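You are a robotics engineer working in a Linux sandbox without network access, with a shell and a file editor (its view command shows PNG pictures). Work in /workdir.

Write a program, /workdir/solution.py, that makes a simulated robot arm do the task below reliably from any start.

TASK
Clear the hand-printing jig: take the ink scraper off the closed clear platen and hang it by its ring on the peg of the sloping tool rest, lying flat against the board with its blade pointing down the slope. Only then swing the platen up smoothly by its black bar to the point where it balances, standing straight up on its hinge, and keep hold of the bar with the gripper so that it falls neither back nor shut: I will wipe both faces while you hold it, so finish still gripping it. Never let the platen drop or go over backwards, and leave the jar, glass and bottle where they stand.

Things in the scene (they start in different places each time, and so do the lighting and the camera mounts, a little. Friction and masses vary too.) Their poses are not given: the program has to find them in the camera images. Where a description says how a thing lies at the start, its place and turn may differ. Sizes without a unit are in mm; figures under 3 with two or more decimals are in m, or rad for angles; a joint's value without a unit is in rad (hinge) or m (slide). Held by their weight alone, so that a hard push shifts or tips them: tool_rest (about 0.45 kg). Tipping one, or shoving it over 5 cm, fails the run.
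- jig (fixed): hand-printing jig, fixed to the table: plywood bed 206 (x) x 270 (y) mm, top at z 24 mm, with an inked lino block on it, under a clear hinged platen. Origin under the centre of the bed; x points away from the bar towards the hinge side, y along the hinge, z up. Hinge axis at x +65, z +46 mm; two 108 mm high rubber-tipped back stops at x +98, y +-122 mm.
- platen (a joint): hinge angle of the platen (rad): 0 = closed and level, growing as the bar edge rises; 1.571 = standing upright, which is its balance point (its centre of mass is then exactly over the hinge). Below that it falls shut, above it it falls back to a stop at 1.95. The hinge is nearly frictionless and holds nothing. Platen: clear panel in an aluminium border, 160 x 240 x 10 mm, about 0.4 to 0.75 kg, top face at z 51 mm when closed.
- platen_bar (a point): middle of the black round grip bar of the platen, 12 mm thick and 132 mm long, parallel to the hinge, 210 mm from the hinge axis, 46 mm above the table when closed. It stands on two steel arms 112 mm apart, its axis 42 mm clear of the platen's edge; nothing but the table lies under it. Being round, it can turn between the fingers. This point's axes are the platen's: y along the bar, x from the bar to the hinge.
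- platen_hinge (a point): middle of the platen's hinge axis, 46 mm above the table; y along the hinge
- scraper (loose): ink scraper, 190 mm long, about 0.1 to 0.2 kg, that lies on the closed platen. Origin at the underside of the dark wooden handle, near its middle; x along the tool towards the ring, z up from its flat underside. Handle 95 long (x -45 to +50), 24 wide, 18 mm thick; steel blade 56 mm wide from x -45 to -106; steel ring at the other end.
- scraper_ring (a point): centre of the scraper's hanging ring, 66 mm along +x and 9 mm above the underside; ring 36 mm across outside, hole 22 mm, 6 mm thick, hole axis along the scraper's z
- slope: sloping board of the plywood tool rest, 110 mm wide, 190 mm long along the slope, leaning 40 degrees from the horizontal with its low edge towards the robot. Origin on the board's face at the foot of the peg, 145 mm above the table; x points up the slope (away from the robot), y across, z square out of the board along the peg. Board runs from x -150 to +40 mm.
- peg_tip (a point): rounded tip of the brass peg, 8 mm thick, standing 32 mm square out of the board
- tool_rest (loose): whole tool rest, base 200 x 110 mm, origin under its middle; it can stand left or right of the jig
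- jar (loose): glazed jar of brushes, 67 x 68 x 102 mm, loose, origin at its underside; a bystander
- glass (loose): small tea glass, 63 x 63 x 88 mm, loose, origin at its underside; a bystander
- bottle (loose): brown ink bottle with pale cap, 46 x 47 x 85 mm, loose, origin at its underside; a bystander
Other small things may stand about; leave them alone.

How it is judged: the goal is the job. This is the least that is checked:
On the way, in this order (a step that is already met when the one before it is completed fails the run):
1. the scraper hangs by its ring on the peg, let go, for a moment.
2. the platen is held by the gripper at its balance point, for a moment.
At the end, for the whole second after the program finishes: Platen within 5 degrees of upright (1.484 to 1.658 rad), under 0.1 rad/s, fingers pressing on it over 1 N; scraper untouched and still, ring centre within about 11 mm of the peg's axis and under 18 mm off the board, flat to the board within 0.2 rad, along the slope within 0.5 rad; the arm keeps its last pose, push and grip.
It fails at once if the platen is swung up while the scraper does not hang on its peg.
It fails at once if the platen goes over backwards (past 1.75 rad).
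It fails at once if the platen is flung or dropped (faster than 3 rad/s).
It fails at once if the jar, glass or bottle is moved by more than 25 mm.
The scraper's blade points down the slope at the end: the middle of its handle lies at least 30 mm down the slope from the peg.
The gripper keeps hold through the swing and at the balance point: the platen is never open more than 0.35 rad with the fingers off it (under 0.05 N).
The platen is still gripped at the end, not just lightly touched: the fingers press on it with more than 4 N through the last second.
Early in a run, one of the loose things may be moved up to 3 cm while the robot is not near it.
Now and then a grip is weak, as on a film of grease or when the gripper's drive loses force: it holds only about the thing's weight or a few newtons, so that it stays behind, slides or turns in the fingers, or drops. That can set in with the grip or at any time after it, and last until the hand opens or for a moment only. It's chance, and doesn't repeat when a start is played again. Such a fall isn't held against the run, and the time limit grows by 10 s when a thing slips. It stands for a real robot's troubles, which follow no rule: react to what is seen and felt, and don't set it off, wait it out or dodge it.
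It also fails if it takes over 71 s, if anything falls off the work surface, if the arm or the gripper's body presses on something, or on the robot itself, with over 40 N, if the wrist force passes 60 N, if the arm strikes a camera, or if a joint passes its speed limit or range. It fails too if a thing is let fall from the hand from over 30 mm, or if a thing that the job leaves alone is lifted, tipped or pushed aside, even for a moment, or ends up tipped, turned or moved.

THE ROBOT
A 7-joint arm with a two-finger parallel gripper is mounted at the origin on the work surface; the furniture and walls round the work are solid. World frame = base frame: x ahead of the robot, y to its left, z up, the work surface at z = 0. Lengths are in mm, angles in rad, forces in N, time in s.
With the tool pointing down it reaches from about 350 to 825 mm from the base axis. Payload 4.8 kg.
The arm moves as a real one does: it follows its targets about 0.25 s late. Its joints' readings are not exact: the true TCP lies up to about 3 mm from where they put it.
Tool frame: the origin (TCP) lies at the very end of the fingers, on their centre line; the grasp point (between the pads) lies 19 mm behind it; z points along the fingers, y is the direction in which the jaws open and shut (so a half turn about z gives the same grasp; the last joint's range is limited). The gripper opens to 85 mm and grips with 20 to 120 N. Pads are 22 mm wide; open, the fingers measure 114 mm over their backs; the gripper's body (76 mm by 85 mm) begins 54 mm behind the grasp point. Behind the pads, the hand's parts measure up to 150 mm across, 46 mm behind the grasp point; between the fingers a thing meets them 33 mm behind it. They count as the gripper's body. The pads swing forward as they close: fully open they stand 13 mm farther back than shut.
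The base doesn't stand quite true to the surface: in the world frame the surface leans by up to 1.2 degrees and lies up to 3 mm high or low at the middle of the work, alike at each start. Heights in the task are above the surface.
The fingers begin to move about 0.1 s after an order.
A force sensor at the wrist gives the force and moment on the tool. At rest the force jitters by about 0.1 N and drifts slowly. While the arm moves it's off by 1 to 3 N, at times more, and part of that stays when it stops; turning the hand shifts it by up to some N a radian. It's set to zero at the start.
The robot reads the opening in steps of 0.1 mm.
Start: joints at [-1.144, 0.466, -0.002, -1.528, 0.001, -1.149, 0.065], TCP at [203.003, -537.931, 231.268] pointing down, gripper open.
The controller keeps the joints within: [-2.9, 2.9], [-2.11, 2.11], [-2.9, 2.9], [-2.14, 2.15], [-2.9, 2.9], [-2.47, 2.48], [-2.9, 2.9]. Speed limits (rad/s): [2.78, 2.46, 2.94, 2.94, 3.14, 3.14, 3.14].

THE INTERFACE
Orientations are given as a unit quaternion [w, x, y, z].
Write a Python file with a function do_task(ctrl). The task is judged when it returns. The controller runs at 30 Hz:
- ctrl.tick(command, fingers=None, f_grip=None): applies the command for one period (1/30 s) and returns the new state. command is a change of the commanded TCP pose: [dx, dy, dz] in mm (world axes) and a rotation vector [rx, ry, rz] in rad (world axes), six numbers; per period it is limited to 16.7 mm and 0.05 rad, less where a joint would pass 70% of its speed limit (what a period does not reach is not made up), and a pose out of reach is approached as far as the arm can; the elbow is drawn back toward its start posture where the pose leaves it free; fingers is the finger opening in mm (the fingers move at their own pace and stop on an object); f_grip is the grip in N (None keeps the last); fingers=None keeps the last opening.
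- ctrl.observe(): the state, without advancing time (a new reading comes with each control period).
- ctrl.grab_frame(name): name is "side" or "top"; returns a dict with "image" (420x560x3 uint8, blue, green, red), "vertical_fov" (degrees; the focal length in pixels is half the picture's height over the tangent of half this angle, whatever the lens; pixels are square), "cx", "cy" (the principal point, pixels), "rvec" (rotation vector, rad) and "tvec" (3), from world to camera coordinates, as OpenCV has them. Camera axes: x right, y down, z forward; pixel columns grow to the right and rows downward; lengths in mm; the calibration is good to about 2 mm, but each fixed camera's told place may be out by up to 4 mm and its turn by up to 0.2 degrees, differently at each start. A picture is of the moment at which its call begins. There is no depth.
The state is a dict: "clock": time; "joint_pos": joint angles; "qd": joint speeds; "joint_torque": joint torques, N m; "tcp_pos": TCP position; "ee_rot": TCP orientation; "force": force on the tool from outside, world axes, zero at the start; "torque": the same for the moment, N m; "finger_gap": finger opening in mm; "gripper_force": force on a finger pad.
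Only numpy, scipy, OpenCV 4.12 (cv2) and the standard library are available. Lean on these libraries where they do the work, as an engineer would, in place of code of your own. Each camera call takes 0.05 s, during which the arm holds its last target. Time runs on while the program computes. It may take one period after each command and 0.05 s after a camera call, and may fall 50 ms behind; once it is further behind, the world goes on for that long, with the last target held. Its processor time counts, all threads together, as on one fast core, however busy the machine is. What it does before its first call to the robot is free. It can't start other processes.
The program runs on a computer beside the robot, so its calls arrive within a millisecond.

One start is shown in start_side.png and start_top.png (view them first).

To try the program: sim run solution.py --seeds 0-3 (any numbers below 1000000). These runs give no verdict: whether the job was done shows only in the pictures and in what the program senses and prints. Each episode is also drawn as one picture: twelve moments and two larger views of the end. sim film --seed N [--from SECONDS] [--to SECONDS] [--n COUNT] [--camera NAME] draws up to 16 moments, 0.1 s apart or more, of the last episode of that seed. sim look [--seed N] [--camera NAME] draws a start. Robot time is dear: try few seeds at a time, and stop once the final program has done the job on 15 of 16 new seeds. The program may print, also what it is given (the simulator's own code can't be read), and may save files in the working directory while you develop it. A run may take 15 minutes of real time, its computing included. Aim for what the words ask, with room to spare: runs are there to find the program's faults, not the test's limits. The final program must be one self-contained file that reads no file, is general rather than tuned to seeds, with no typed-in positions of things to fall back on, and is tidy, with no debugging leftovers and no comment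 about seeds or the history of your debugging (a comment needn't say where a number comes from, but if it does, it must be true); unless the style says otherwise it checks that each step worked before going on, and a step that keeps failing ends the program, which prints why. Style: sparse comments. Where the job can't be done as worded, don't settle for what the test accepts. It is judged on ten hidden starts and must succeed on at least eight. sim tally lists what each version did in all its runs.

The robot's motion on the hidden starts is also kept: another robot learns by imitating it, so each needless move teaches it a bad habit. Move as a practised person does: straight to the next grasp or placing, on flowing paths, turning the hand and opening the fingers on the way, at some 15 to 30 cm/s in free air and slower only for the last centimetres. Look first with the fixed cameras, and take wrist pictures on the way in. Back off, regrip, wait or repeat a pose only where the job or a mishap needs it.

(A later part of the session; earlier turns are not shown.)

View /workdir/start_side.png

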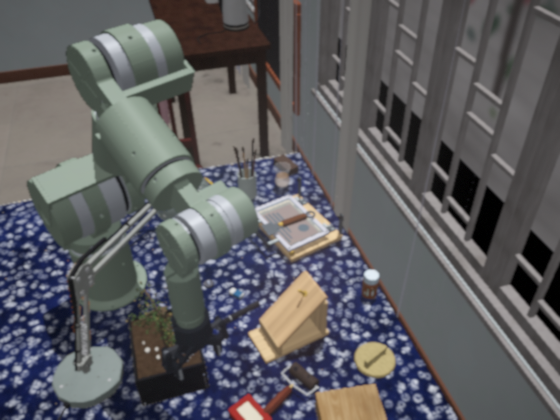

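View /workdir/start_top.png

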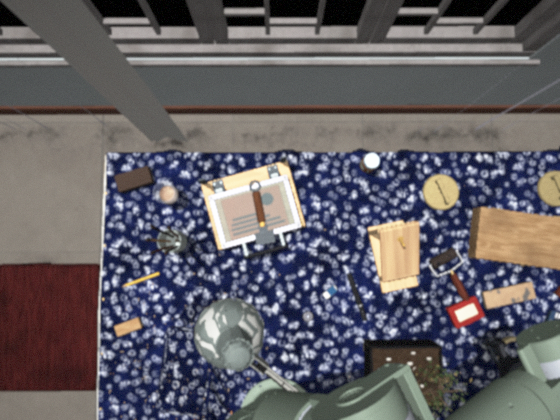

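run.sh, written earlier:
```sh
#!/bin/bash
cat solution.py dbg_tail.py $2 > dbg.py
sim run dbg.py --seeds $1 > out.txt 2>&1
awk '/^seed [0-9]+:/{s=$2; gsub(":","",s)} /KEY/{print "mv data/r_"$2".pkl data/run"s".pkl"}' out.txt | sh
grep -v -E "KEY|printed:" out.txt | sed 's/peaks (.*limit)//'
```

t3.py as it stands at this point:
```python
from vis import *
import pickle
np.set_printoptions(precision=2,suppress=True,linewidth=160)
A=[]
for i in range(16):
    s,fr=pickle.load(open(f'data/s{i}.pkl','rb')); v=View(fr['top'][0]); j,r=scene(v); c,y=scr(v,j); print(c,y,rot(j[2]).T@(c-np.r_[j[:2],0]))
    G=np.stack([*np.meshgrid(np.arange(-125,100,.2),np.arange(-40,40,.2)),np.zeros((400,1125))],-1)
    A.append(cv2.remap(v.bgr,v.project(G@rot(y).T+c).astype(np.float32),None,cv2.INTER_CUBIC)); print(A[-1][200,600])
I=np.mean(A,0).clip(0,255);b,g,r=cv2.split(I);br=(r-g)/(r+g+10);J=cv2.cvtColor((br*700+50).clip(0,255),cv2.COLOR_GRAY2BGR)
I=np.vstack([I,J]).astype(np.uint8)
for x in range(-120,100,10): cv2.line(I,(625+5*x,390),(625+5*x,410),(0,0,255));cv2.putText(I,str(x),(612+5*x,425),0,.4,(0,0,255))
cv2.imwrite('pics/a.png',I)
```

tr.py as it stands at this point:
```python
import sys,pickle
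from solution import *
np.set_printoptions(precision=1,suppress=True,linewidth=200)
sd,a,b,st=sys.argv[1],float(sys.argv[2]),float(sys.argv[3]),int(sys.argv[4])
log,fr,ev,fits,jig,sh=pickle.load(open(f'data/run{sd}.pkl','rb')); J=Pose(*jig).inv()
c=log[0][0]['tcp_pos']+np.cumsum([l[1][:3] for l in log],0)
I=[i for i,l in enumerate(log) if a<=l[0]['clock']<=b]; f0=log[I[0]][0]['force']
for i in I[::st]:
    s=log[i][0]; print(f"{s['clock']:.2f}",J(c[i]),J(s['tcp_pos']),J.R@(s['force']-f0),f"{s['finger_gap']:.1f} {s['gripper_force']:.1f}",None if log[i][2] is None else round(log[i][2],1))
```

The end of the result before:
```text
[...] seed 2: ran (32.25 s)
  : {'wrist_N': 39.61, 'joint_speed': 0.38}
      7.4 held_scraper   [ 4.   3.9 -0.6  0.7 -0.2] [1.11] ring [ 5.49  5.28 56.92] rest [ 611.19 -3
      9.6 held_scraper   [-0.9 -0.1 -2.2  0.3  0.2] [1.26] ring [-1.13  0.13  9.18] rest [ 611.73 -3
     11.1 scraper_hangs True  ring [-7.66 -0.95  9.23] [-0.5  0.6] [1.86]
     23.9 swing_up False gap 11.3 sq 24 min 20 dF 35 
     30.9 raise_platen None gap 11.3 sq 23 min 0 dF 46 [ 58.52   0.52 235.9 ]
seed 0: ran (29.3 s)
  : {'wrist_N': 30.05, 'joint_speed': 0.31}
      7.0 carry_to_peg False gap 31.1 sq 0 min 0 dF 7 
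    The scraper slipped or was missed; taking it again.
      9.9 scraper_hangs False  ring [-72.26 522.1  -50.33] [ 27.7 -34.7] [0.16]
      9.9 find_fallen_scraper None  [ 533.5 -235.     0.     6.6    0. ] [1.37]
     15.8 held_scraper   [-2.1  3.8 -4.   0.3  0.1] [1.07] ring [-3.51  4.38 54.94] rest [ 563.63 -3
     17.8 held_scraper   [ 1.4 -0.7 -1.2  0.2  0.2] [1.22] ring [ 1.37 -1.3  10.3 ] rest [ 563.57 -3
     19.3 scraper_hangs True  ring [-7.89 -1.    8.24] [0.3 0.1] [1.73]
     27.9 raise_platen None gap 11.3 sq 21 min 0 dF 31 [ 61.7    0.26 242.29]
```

```bash
cd /workdir; F='^seed [0-9]*: |wrist|False|raise|swing|Stop|slip|Error|Trace|held_s|hangs True|fallen'; ./run.sh 200-215 | grep -E "$F" | cut -c1-86; python3 - <<'E'
import re,cv2,numpy as np
I=[]
for sd,p in re.findall(r'seed (\d+) drawn, picture: (\S+)',open('out.txt').read()):
    im=cv2.imread(p); a=np.hstack([im[800:1050,130:520],im[800:1050,810:1000]]); cv2.putText(a,sd,(3,18),0,.6,(0,255,255),2); I.append(a)
I+=[0*I[0]]*2
cv2.imwrite('pics/a.png',np.vstack([np.hstack(I[i:i+3]) for i in range(0,18,3)]))
E
```

View /workdir/pics/a.png

```text
seed 200: ran (21.28 s)
  : {'wrist_N': 24.85, 'joint_speed': 0.29}
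      7.8 held_scraper   [ 3.3 -1.9 -0.3  1.2 -0.5] [1.2] ring [ 4.01  0.1  57.64] res
     10.0 held_scraper   [-1.  -0.5 -1.8  0.7 -0.5] [1.4] ring [-0.58  0.35  9.25] res
     11.4 scraper_hangs True  ring [-8.08  0.13  8.55] [-0.9  0.1] [1.9]
     19.9 swing_up True gap 11.3 sq 20 min 20 dF 27 
     19.9 raise_platen None gap 11.3 sq 20 min 0 dF 25 [ 62.4    0.51 240.64]
seed 201: ran (19.85 s)
  : {'wrist_N': 21.84, 'joint_speed': 0.37}
      7.3 held_scraper   [-2.7  4.7 -2.7 -0.3 -0.2] [1.2] ring [-1.22  4.27 54.38] res
      9.3 held_scraper   [-0.9  1.  -2.5  0.2  0. ] [1.31] ring [-0.59  0.33  8.74] re
     11.1 scraper_hangs True  ring [-7.47 -1.    8.68] [1.4 0.4] [1.42]
     18.4 swing_up True gap 11.2 sq 24 min 23 dF 26 
     18.4 raise_platen None gap 11.2 sq 24 min 0 dF 23 [ 59.43   0.78 238.97]
seed 202: ran (19.45 s)
  : {'wrist_N': 25.54, 'joint_speed': 0.4}
      7.1 held_scraper   [-0.1 -2.3 -3.5  0.7 -0.2] [1.25] ring [ 1.15 -1.56 54.28] re
      9.1 held_scraper   [-0.5 -0.  -1.2  0.1 -0.1] [1.36] ring [-0.34  0.62  9.05] re
     10.9 scraper_hangs True  ring [-9.48  0.12  9.13] [-1.3  1.8] [1.12]
     18.1 swing_up True gap 11.2 sq 21 min 21 dF 25 
     18.1 raise_platen None gap 11.2 sq 21 min 0 dF 27 [ 60.     0.79 243.35]
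seed 203: ran (20.25 s)
  : {'wrist_N': 21.56, 'joint_speed': 0.41}
      7.4 held_scraper   [-1.2  9.2 -1.2 -0.2 -0.1] [1.09] ring [ 0.18  7.41 57.78] re
      9.7 held_scraper   [-0.2  1.  -1.2 -0.5  0.2] [1.24] ring [ 0.65  0.05 10.29] re
     11.2 scraper_hangs True  ring [-8.66 -1.75  8.3 ] [-0.2  0.3] [1.47]
     18.9 swing_up True gap 11.3 sq 24 min 23 dF 27 
     18.9 raise_platen None gap 11.3 sq 24 min 0 dF 23 [ 61.92  -0.26 238.37]
seed 204: ran (19.58 s)
  : {'wrist_N': 25.18, 'joint_speed': 0.34}
      7.1 held_scraper   [-2.6  1.6 -4.1 -0.5 -0.5] [1.03] ring [-2.4  -0.87 53.21] re
      9.1 held_scraper   [ 2.4  0.   2.1 -0.3  0.3] [1.2] ring [ 2.92 -1.13 12.91] res
     10.9 scraper_hangs True  ring [-6.49 -2.15 10.93] [-1.8  2.2] [0.88]
     18.2 swing_up True gap 11.2 sq 24 min 23 dF 27 
     18.2 raise_platen None gap 11.2 sq 24 min 0 dF 27 [ 60.03  -0.73 237.74]
seed 205: ran (19.85 s)
  : {'wrist_N': 32.66, 'joint_speed': 0.28}
      7.2 held_scraper   [-0.6  3.3  0.4 -0.3 -0.3] [1.11] ring [-1.45 -0.04 57.99] re
      9.1 held_scraper   [-0.5  0.1 -1.7  0.1  0.1] [1.25] ring [-0.58 -0.13  9.52] re
     10.7 scraper_hangs True  ring [-7.62  0.27  8.76] [ 0.6 -0.4] [1.43]
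     18.4 swing_up True gap 11.3 sq 21 min 21 dF 29 
     18.4 raise_platen None gap 11.3 sq 21 min 0 dF 35 [ 63.62  -0.41 237.49]
seed 206: ran (19.82 s)
  : {'wrist_N': 41.78, 'joint_speed': 0.34}
      7.1 held_scraper   [ 0.4 -0.8 -2.6  0.1 -0.4] [1.08] ring [ 4.34 -0.83 51.57] re
      9.3 held_scraper   [-0.8  0.4 -0.9  0.2 -0.3] [1.19] ring [-0.69  0.65  9.83] re
     11.0 scraper_hangs True  ring [-8.09 -0.86  8.84] [ 0.5 -0.6] [1.41]
     18.4 swing_up True gap 11.3 sq 20 min 20 dF 37 
     18.4 raise_platen None gap 11.3 sq 20 min 0 dF 44 [ 61.9    0.17 238.05]
seed 207: ran (19.88 s)
  : {'wrist_N': 33.58, 'joint_speed': 0.34}
      7.2 held_scraper   [-1.4  2.5  1.3 -0.6 -0.4] [1.13] ring [-0.46  0.09 58.91] re
      9.2 held_scraper   [ 0.3  0.7 -0.7  0.2  0.3] [1.32] ring [ 0.47 -0.17 10.51] re
     10.8 scraper_hangs True  ring [-7.5   0.38  8.72] [0.8 0.4] [1.63]
     18.5 swing_up True gap 11.3 sq 23 min 22 dF 33 
     18.5 raise_platen None gap 11.3 sq 23 min 0 dF 35 [ 65.55  -0.93 236.81]
seed 208: ran (20.85 s)
  : {'wrist_N': 22.13, 'joint_speed': 0.28}
      8.1 held_scraper   [ 2.   1.9 -3.2  0.2 -0.5] [1.25] ring [ 4.15  1.17 56.81] re
     10.0 held_scraper   [-0.2 -0.5 -2.1  0.2 -0.2] [1.33] ring [-0.5  -0.19  9.11] re
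     11.4 scraper_hangs True  ring [-9.1  -0.32  9.63] [0.2 0.1] [1.81]
     19.4 swing_up True gap 11.2 sq 21 min 21 dF 22 
     19.4 raise_platen None gap 11.2 sq 21 min 0 dF 23 [ 59.75   0.97 243.29]
seed 209: ran (19.75 s)
  : {'wrist_N': 26.04, 'joint_speed': 0.43}
      7.6 held_scraper   [ 2.2 -1.   1.  -0.1 -1.2] [1.23] ring [ 3.89 -0.83 57.81] re
      9.7 held_scraper   [-0.8 -1.1 -2.6  0.6 -0.3] [1.31] ring [-1.38 -0.58  9.84] re
     11.2 scraper_hangs True  ring [-8.75 -0.69  9.4 ] [0.2 0.3] [1.56]
     18.4 swing_up True gap 11.3 sq 22 min 19 dF 49 
     18.4 raise_platen None gap 11.3 sq 22 min 0 dF 28 [ 62.31   0.83 241.74]
seed 210: ran (19.35 s)
  : {'wrist_N': 26.5, 'joint_speed': 0.56}
      6.8 held_scraper   [ 0.5 -5.   0.2 -0.3 -0.8] [1.3] ring [ 3.65 -4.81 56.81] res
      9.0 held_scraper   [ 0.2 -1.1 -1.1  0.9 -0.2] [1.32] ring [ 0.51  0.11 10.2 ] re
     10.4 scraper_hangs True  ring [-8.9  -0.65  9.31] [0.3 0.2] [1.69]
     17.9 swing_up True gap 11.3 sq 22 min 20 dF 32 
     17.9 raise_platen None gap 11.3 sq 22 min 0 dF 29 [ 63.07  -0.12 242.98]
seed 211: ran (20.22 s)
  : {'wrist_N': 20.84, 'joint_speed': 0.44}
      7.8 held_scraper   [ 3.2  0.5 -0.5  0.3 -0.3] [1.31] ring [ 3.74  0.02 58.37] re
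      9.8 held_scraper   [-0.1  0.  -1.2  0.1  0.2] [1.4] ring [ 0.2   0.26 10.22] res
     11.3 scraper_hangs True  ring [-8.04  0.11  9.84] [-0.   0.4] [1.79]
     18.8 swing_up True gap 11.3 sq 21 min 19 dF 34 
     18.8 raise_platen None gap 11.3 sq 21 min 0 dF 21 [ 63.19   0.71 241.63]
seed 212: ran (19.18 s)
  : {'wrist_N': 25.12, 'joint_speed': 0.47}
      6.9 held_scraper   [ 1.3  1.1 -0.2  0.5 -1.2] [1.17] ring [ 2.33  2.02 56.85] re
      8.8 held_scraper   [-1.2 -0.6 -1.8  0.7 -0.1] [1.25] ring [-1.42  0.05 10.56] re
     10.6 scraper_hangs True  ring [-7.96 -0.34  9.89] [0.1 0.3] [1.1]
     17.8 swing_up True gap 11.2 sq 20 min 20 dF 29 
     17.8 raise_platen None gap 11.2 sq 20 min 0 dF 26 [ 61.4    1.46 243.56]
seed 213: ran (19.72 s)
  : {'wrist_N': 27.41, 'joint_speed': 0.53}
      6.9 held_scraper   [ 4.7  1.6  0.9  0.6 -0.4] [1.31] ring [ 7.95  3.37 57.4 ] re
      9.0 held_scraper   [-0.3 -0.1 -0.4  0.3 -0.4] [1.4] ring [ 0.03 -0.18 10.31] res
     10.7 scraper_hangs True  ring [-8.07 -1.53 10.06] [-1.1  0.3] [1.51]
     18.3 swing_up True gap 11.3 sq 21 min 21 dF 41 
     18.3 raise_platen None gap 11.3 sq 21 min 0 dF 28 [ 65.46   0.27 241.79]
seed 214: ran (20.38 s)
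  : {'wrist_N': 24.17, 'joint_speed': 0.41}
      7.1 held_scraper   [ 0.4 -2.4 -4.3  0.1 -0.5] [1.15] ring [ 1.59 -1.6  53.16] re
      9.2 held_scraper   [-1.7  0.3 -0.8  0.3 -0.5] [1.24] ring [-0.99  0.68 10.17] re
     10.9 scraper_hangs True  ring [-9.34  0.81  8.09] [ 1.8 -1.2] [1.55]
     19.0 swing_up True gap 11.3 sq 20 min 20 dF 36 
     19.0 raise_platen None gap 11.3 sq 20 min 0 dF 25 [ 62.03   1.12 242.59]
seed 215: ran (20.08 s)
  : {'wrist_N': 17.17, 'joint_speed': 0.35}
      6.7 held_scraper   [-1.3  4.7 -2.4  0.5 -0.3] [1.21] ring [-0.71  5.46 55.66] re
      8.9 held_scraper   [ 0.4 -0.8 -1.8  0.4  0.2] [1.24] ring [ 1.12 -0.35  9.54] re
     10.8 scraper_hangs True  ring [-8.54  0.56 10.17] [0.7 0.6] [1.49]
     18.7 swing_up True gap 11.3 sq 20 min 20 dF 18 
     18.7 raise_platen None gap 11.3 sq 20 min 0 dF 18 [ 61.69   0.97 243.35]
```

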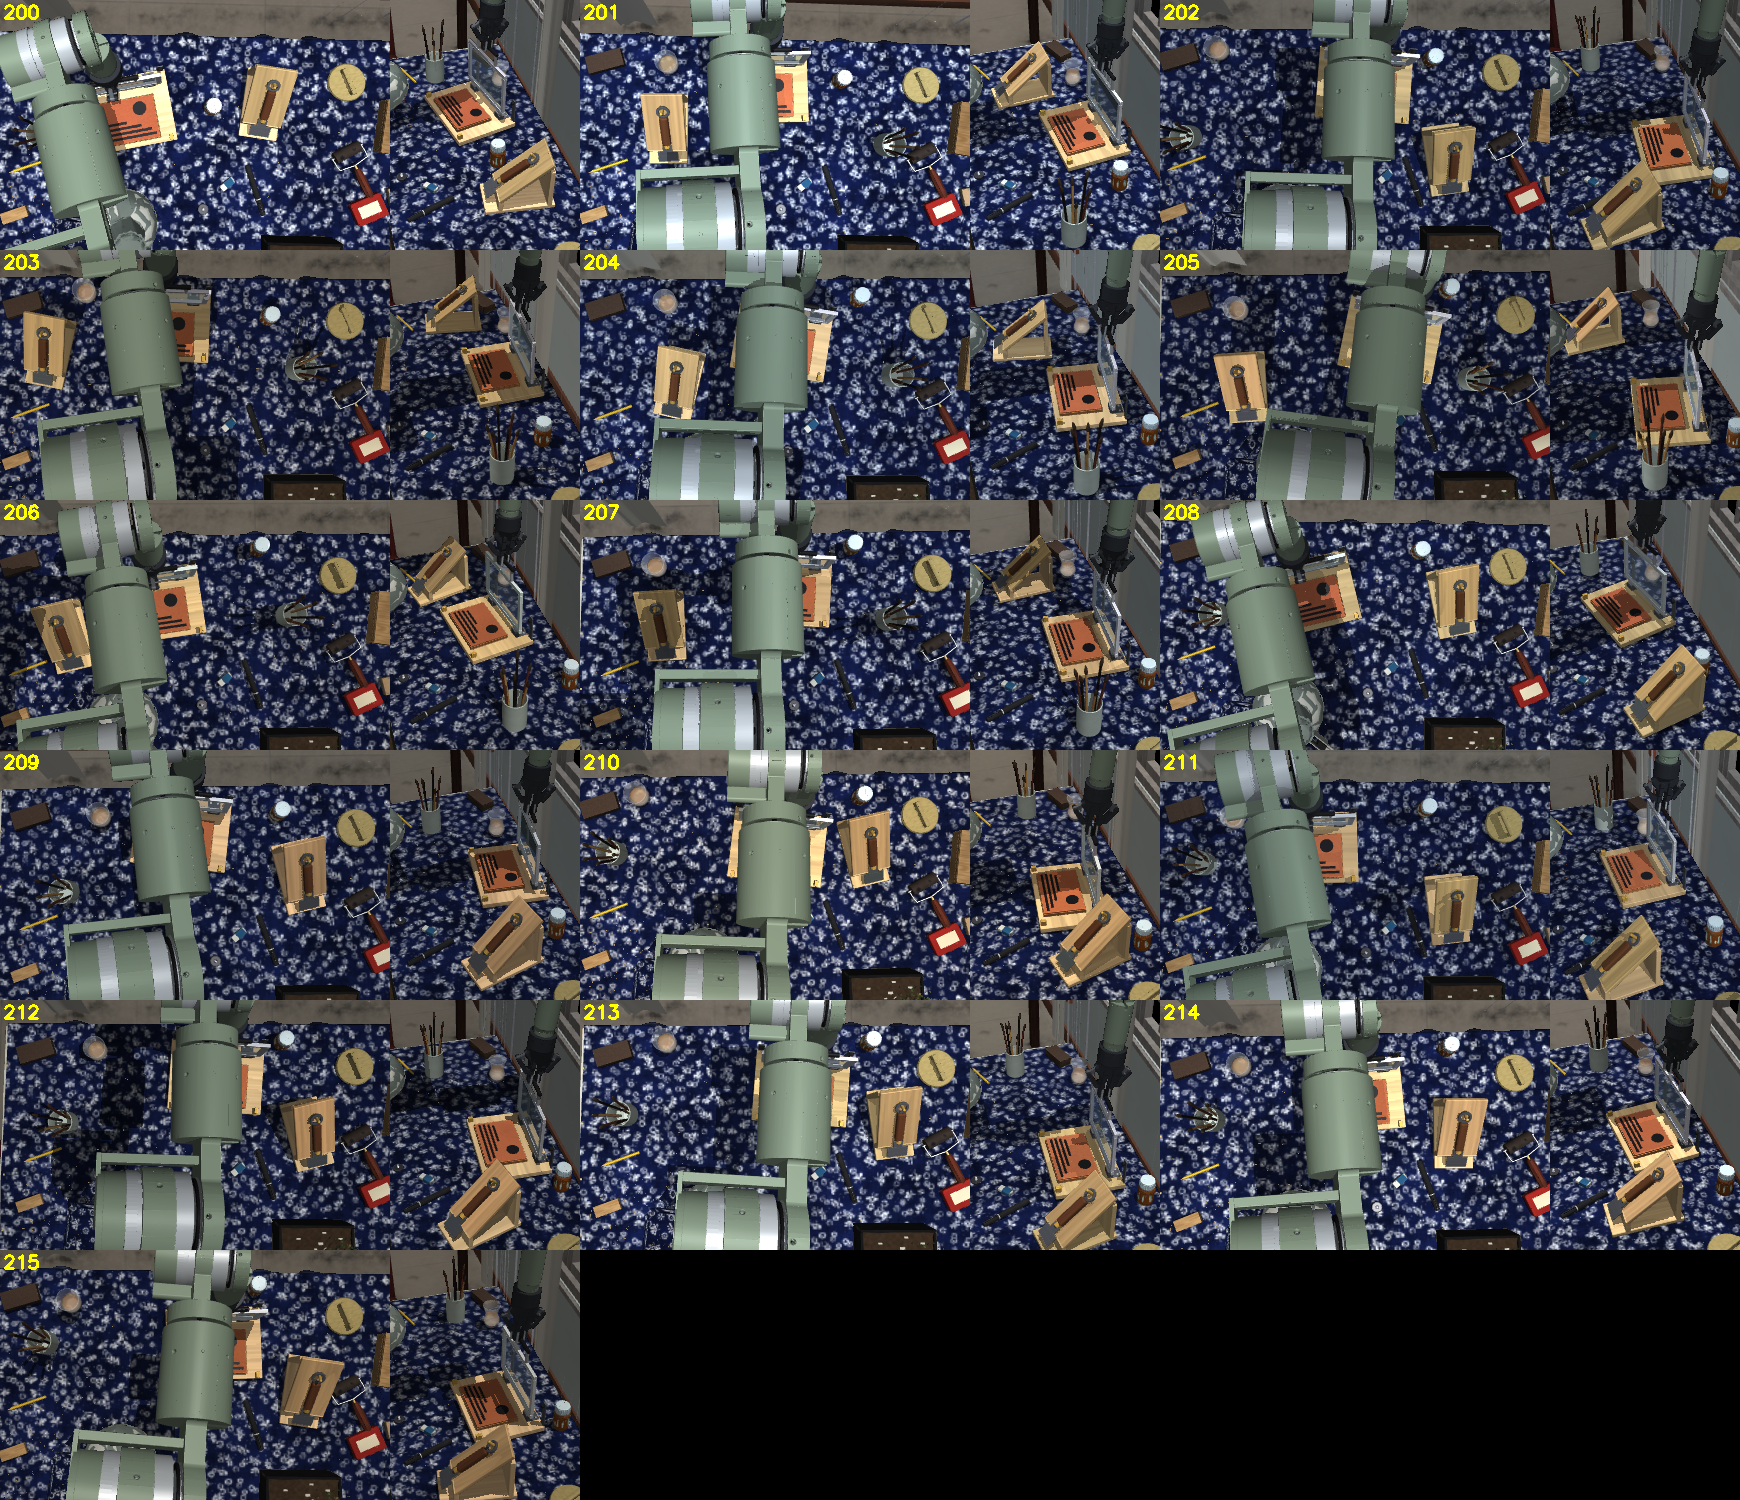

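```bash
cd /workdir; python3 - <<'E'
import pickle
from solution import *
A=[];I=[]
for sd in range(200,216):
    log,fr,ev,fits,jig,sh=pickle.load(open(f'data/run{sd}.pkl','rb')); J=Pose(*jig).inv()
    b=[e for e in ev if e[0]=='grip_bar'][-1][2]; dx=(J(log[-1][0]['tcp_pos'])-J(log[b+8][0]['tcp_pos']))[0]
    A.append(90+np.degrees(np.arcsin((dx-210)/210)))
    a,z=fr[1][2]['image'],fr[-1][2]['image']; d=cv2.absdiff(a,z).max(2)>35; o=z.copy(); o[d]=o[d]*.5+(0,0,127); I.append(cv2.resize(o[130:420,190:420],None,fx=1.3,fy=1.3))
print(np.round(A,1)); I+=[0*I[0]]*2
cv2.imwrite('pics/a.png',np.vstack([np.hstack(I[i:i+6]) for i in range(0,18,6)]))
E
sim run solution.py --seeds 200; sim tally | tail -30; sed -n 1,150p solution.py; grep -n -i -E "seed|debug|pickle|[^.]open\(" solution.py
```

View /workdir/pics/a.png

```text
[89.5 89.9 90.  90.  89.8 89.8 89.8 89.8 89.9 90.  90.2 90.  89.9 89.9
 90.  90.2]
seed 200: ran (21.18 s)
  peaks (forces smoothed over 0.04 s; joint_speed as a share of its limit): {'wrist_N': 24.85, 'joint_speed': 0.29}
  printed:
    The scraper hangs on its peg and the platen is held upright.
seed 200 drawn, picture: /workdir/pics/film_81_200.png
1 run
versions 1-4: 20 runs
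version 5, dbg.py: 4 runs, on seeds 0-3; peak wrist force 38 N, highest fall 2 mm, largest shift of a thing to be left alone 0 mm
version 6, dbg.py: 8 runs, on seeds 4-11; peak wrist force 53 N, highest fall 5 mm, largest shift of a thing to be left alone 0 mm
version 7, dbg.py: 6 runs, on seeds 12-17; peak wrist force 30 N, highest fall 9 mm, largest shift of a thing to be left alone 0 mm
version 8, dbg.py: 6 runs, on seeds 0-5; peak wrist force 60 N, highest fall 110 mm, largest shift of a thing to be left alone 0 mm
version 9, dbg.py: 3 runs, on seeds 1-2,4; peak wrist force 59 N, highest fall 91 mm, largest shift of a thing to be left alone 0 mm
version 10, dbg.py: 1 runs, on seeds 2; peak wrist force 46 N, highest fall 1 mm, largest shift of a thing to be left alone 0 mm
version 11, dbg.py: 3 runs, on seeds 0,4,14; peak wrist force 36 N, highest fall 2 mm, largest shift of a thing to be left alone 0 mm
version 12, dbg.py: 1 runs, on seeds 2; peak wrist force 47 N, highest fall 1 mm, largest shift of a thing to be left alone 0 mm
version 13, dbg.py: 9 runs, on seeds 4,100-107; peak wrist force 32 N, highest fall 11 mm, largest shift of a thing to be left alone 0 mm
version 14, dbg.py: 17 runs, on seeds 103,200-215; peak wrist force 42 N, highest fall 2 mm, largest shift of a thing to be left alone 0 mm
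version 15, dbg.py: 2 runs, on seeds 0,2; peak wrist force 40 N, highest fall 117 mm, largest shift of a thing to be left alone 0 mm
version 16, solution.py as it stands: 1 runs, on seeds 200; peak wrist force 25 N, highest fall 1 mm, largest shift of a thing to be left alone 0 mm
"""Hang the ink scraper on the tool rest, then swing the platen upright and hold it."""
from itertools import product
from typing import NamedTuple

import cv2
import numpy as np
from scipy.interpolate import BSpline
from scipy.optimize import least_squares
from scipy.spatial.transform import Rotation

DT = 1 / 30
UP = np.array([0., 0., 1.])
TRIES = 4


class Failure(Exception):
    pass


def rot(yaw=0., pitch=0.):
    """Turn about z, then raise the x axis by pitch."""
    c, s, cp, sp = np.cos(yaw), np.sin(yaw), np.cos(pitch), np.sin(pitch)
    return np.array([[c * cp, -s, -c * sp], [s * cp, c, -s * sp], [sp, 0, cp]])


def turn_between(a, b):
    return Rotation.from_matrix(b @ a.T).as_rotvec()


def bearing(point):
    return np.arctan2(point[1], point[0])


def ease(u):
    u = np.clip(u, 0, 1)
    return u * u * (3 - 2 * u)


class Pose(NamedTuple):
    p: np.ndarray
    R: np.ndarray

    def __call__(self, points):
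        return (np.reshape(points, (-1, 3)) @ self.R.T + self.p).reshape(np.shape(points))

    def __matmul__(self, other):
        return Pose(self(other.p), self.R @ other.R)

    def inv(self):
        return Pose(-self.R.T @ self.p, self.R.T)

    @property
    def yaw(self):
        return np.arctan2(-self.R[0, 1], self.R[1, 1])

    @property
    def pitch(self):
        return np.arctan2(self.R[2, 0], self.R[2, 2])


def pose(x=0., y=0., z=0., yaw=0., pitch=0.):
    return Pose(np.array([x, y, z], float), rot(yaw, pitch))


def box(xs, half_width, zs):
    return np.array(list(product(xs, (-half_width, half_width), zs)), float)


def rim(xs, half_width, z, n=5):
    """n points on each side of a rectangle, the low-x side last."""
    corners = box(xs, half_width, [z])[[0, 2, 3, 1, 0]]
    return np.vstack([np.linspace(a, b, n, endpoint=False) for a, b in zip(corners, corners[1:])])


# Lean and height of the work surface in the base frame, measured by touching the closed platen.
TABLE = Pose(np.array([0., 0., 9.3]), Rotation.from_rotvec([0.002, 0.0135, 0]).as_matrix())
FINGERS_DOWN = Pose(np.zeros(3), np.diag([1., -1., -1.]))
SHOULDER, WRIST = (0, 0, 347), (0, 0, -366)  # in the base frame and the tool frame
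FOLDED_REACH = 470

PLATEN_TOP, BAR_RADIUS, BAR_THICKNESS = 51, 210, 12
HINGE = np.array([65., 0., 46.])
SLOPE = pose(z=145, pitch=np.radians(40))  # in a rest frame that lies under the peg's foot
RING, RING_RADIUS = np.array([66., 0., 9.]), 14.5
RING_SPOKES = np.array([(np.cos(a), np.sin(a), 0) for a in np.linspace(-2.1, 2.1, 16)])
HANDLE = np.array([(x, 10.3 * np.cos(a), 9 + 8.3 * np.sin(a))  # as far as it looks brown
                   for x in (-40, 49) for a in np.arange(12) * np.pi / 6])

BAR_GRASP = pose(pitch=np.radians(-6)) @ pose(z=-19)  # leans clear of the desk lamp
SCRAPER_OPENING, BAR_OPENING = 52, 36
SCRAPER_GRIP, BAR_GRIP, WEAK_GRIP = 30, 20, 9
SWING_RATE = 0.47
LYING_SPREAD = (9, 9, 0.1, 0.2, 0.001)
TRAVEL_HEIGHT, CARRY_HEIGHT, HOVER = 320, 195, 48


class Shape(NamedTuple):
    """A thing standing on the table: convex parts, and probe points on and around it."""
    name: str
    parts: list
    inside: np.ndarray
    outside: np.ndarray
    warmth: float


JIG = Shape("jig",
            [box((-103, 103), 135, (0, 24)), box((-103, 57), 120, (41, 51))],
            np.vstack([rim((-92, 92), 124, 24), rim((-50, 50), 70, 50, 2)]),
            rim((-118, 118), 150, 24), -12)
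REST = Shape("tool rest",
             [SLOPE(box((-150, 40), 55, (-12, 0))), box((-150, 50), 55, (0, 12)),
              box((27, 39), 55, (0, 150))],
             SLOPE(np.vstack([rim((-145, 32), 47, 0), rim((-100, -10), 20, 0, 1)])),
             np.vstack([SLOPE(rim((-150, 58), 72, 0)[:15]), rim((-165, 0), 60, 5)[15:]]), 20)


def standing(x, y, yaw):
    return TABLE @ pose(x, y, 0, yaw)


# ---------------------------------------------------------------- vision

class View:
    """One picture, its colour cues and its projection."""

    def __init__(self, frame, offset=(0, 0), handle_brown=0.19):
        b, g, r = cv2.split(frame["image"].astype(np.float32))
        self.light, self.warm = g, r - b
        self.chroma = (r - b) / (r + b + 10)
        self.brown = (r - g) / (r + g + 10)
        self.woody = (self.brown < 0.36) & (g > b)
        self.expect_handle(handle_brown)
        filled = cv2.morphologyEx(self.chroma, cv2.MORPH_CLOSE, np.ones((5, 5)))
        self.ring = np.clip((filled - self.chroma - 0.03) / 0.06, 0, 1) * (filled > 0.1)
        self.brass = np.clip(((g - b) / (g + b + 10) - 0.08) / 0.12, 0, 1)
        self.steel = ((abs(self.chroma + 0.03) < 0.08) & (g < 215)).astype(np.float32)
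        self.focal = len(r) / 2 / np.tan(np.radians(frame["vertical_fov"]) / 2)
        self.centre = np.array([frame["cx"], frame["cy"]])
        self.camera = Pose(np.ravel(frame["tvec"]), cv2.Rodrigues(np.ravel(frame["rvec"]))[0])
        self.offset = np.zeros(2)
        self.shift(offset)

    def expect_handle(self, brown):
        self.handle_brown = float(np.clip(brown, 0.11, 0.21))
        self.handle = np.clip((self.brown / self.handle_brown - 0.55) / 0.3, 0, 1) * self.woody

    def shift(self, offset):
        self.offset = self.offset + offset[:2]
        self.camera = self.camera @ pose(*offset[:2])

547:    def open(self, gap):
```

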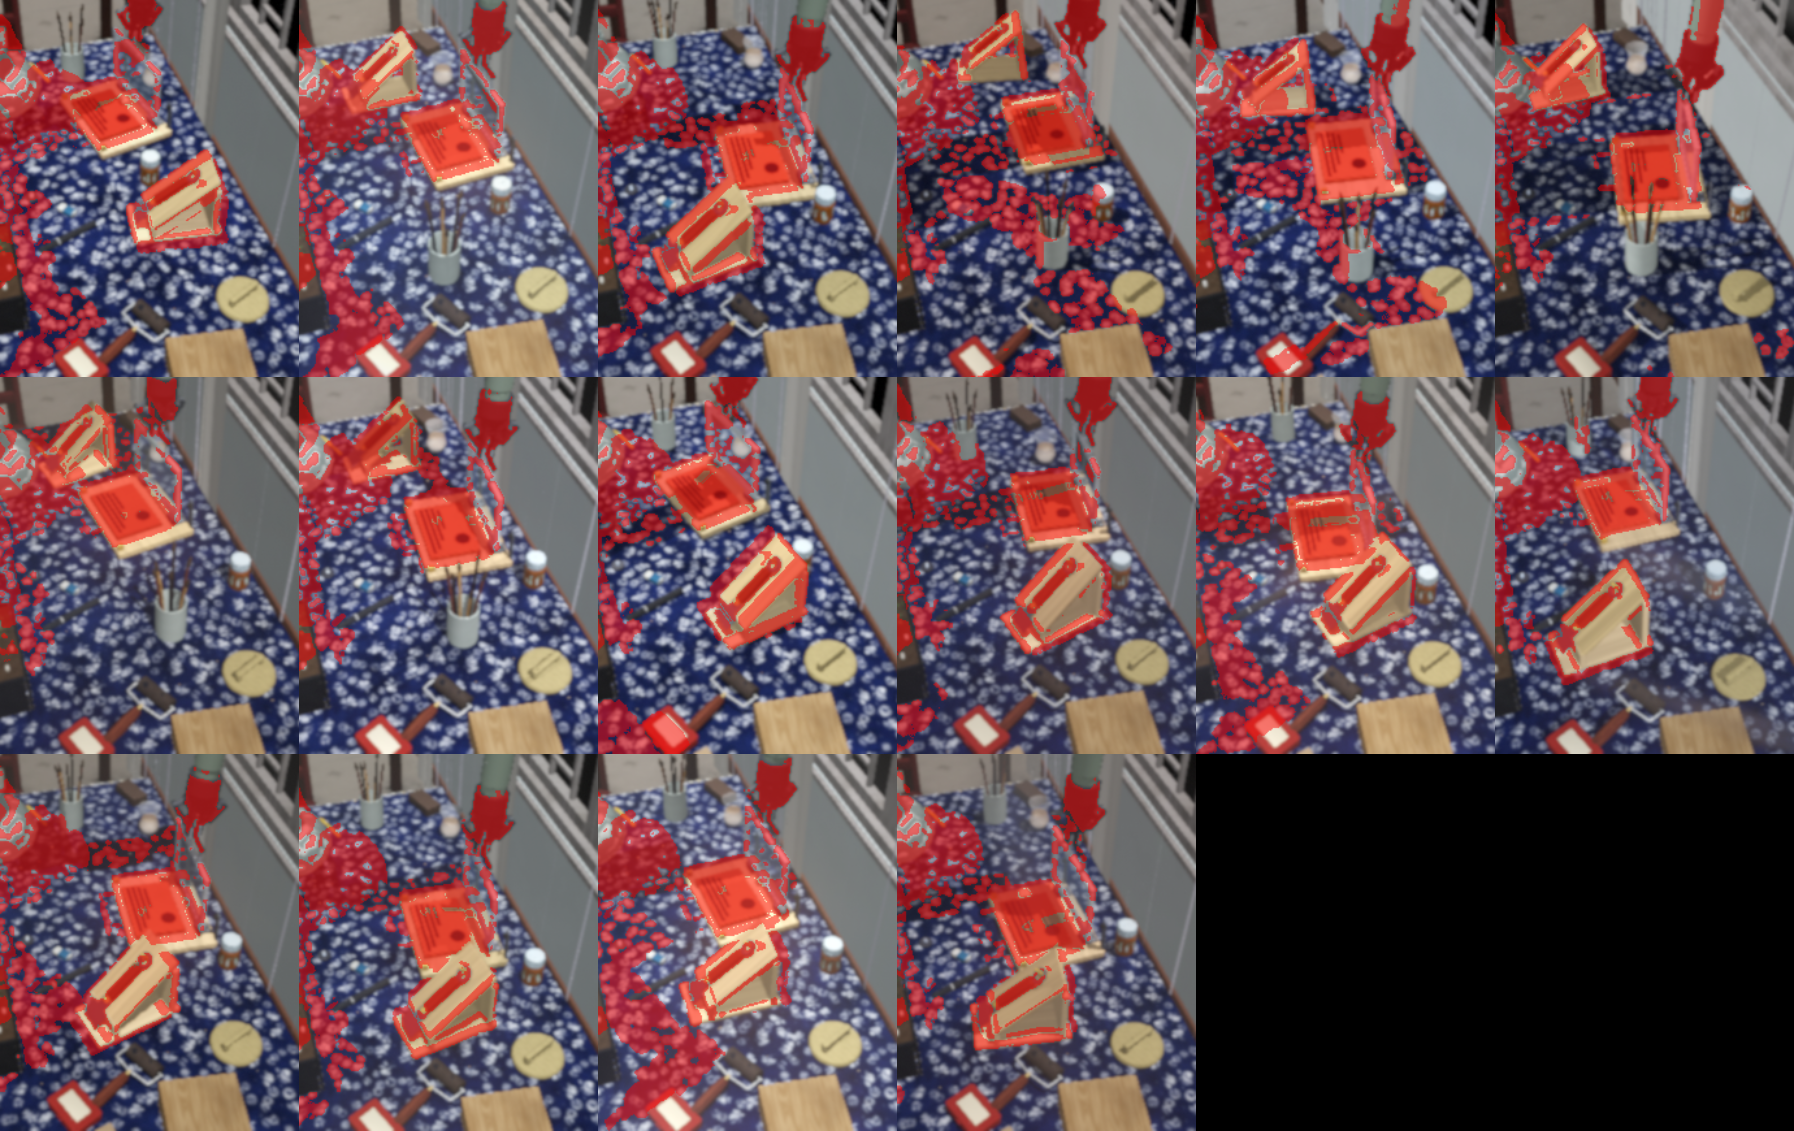

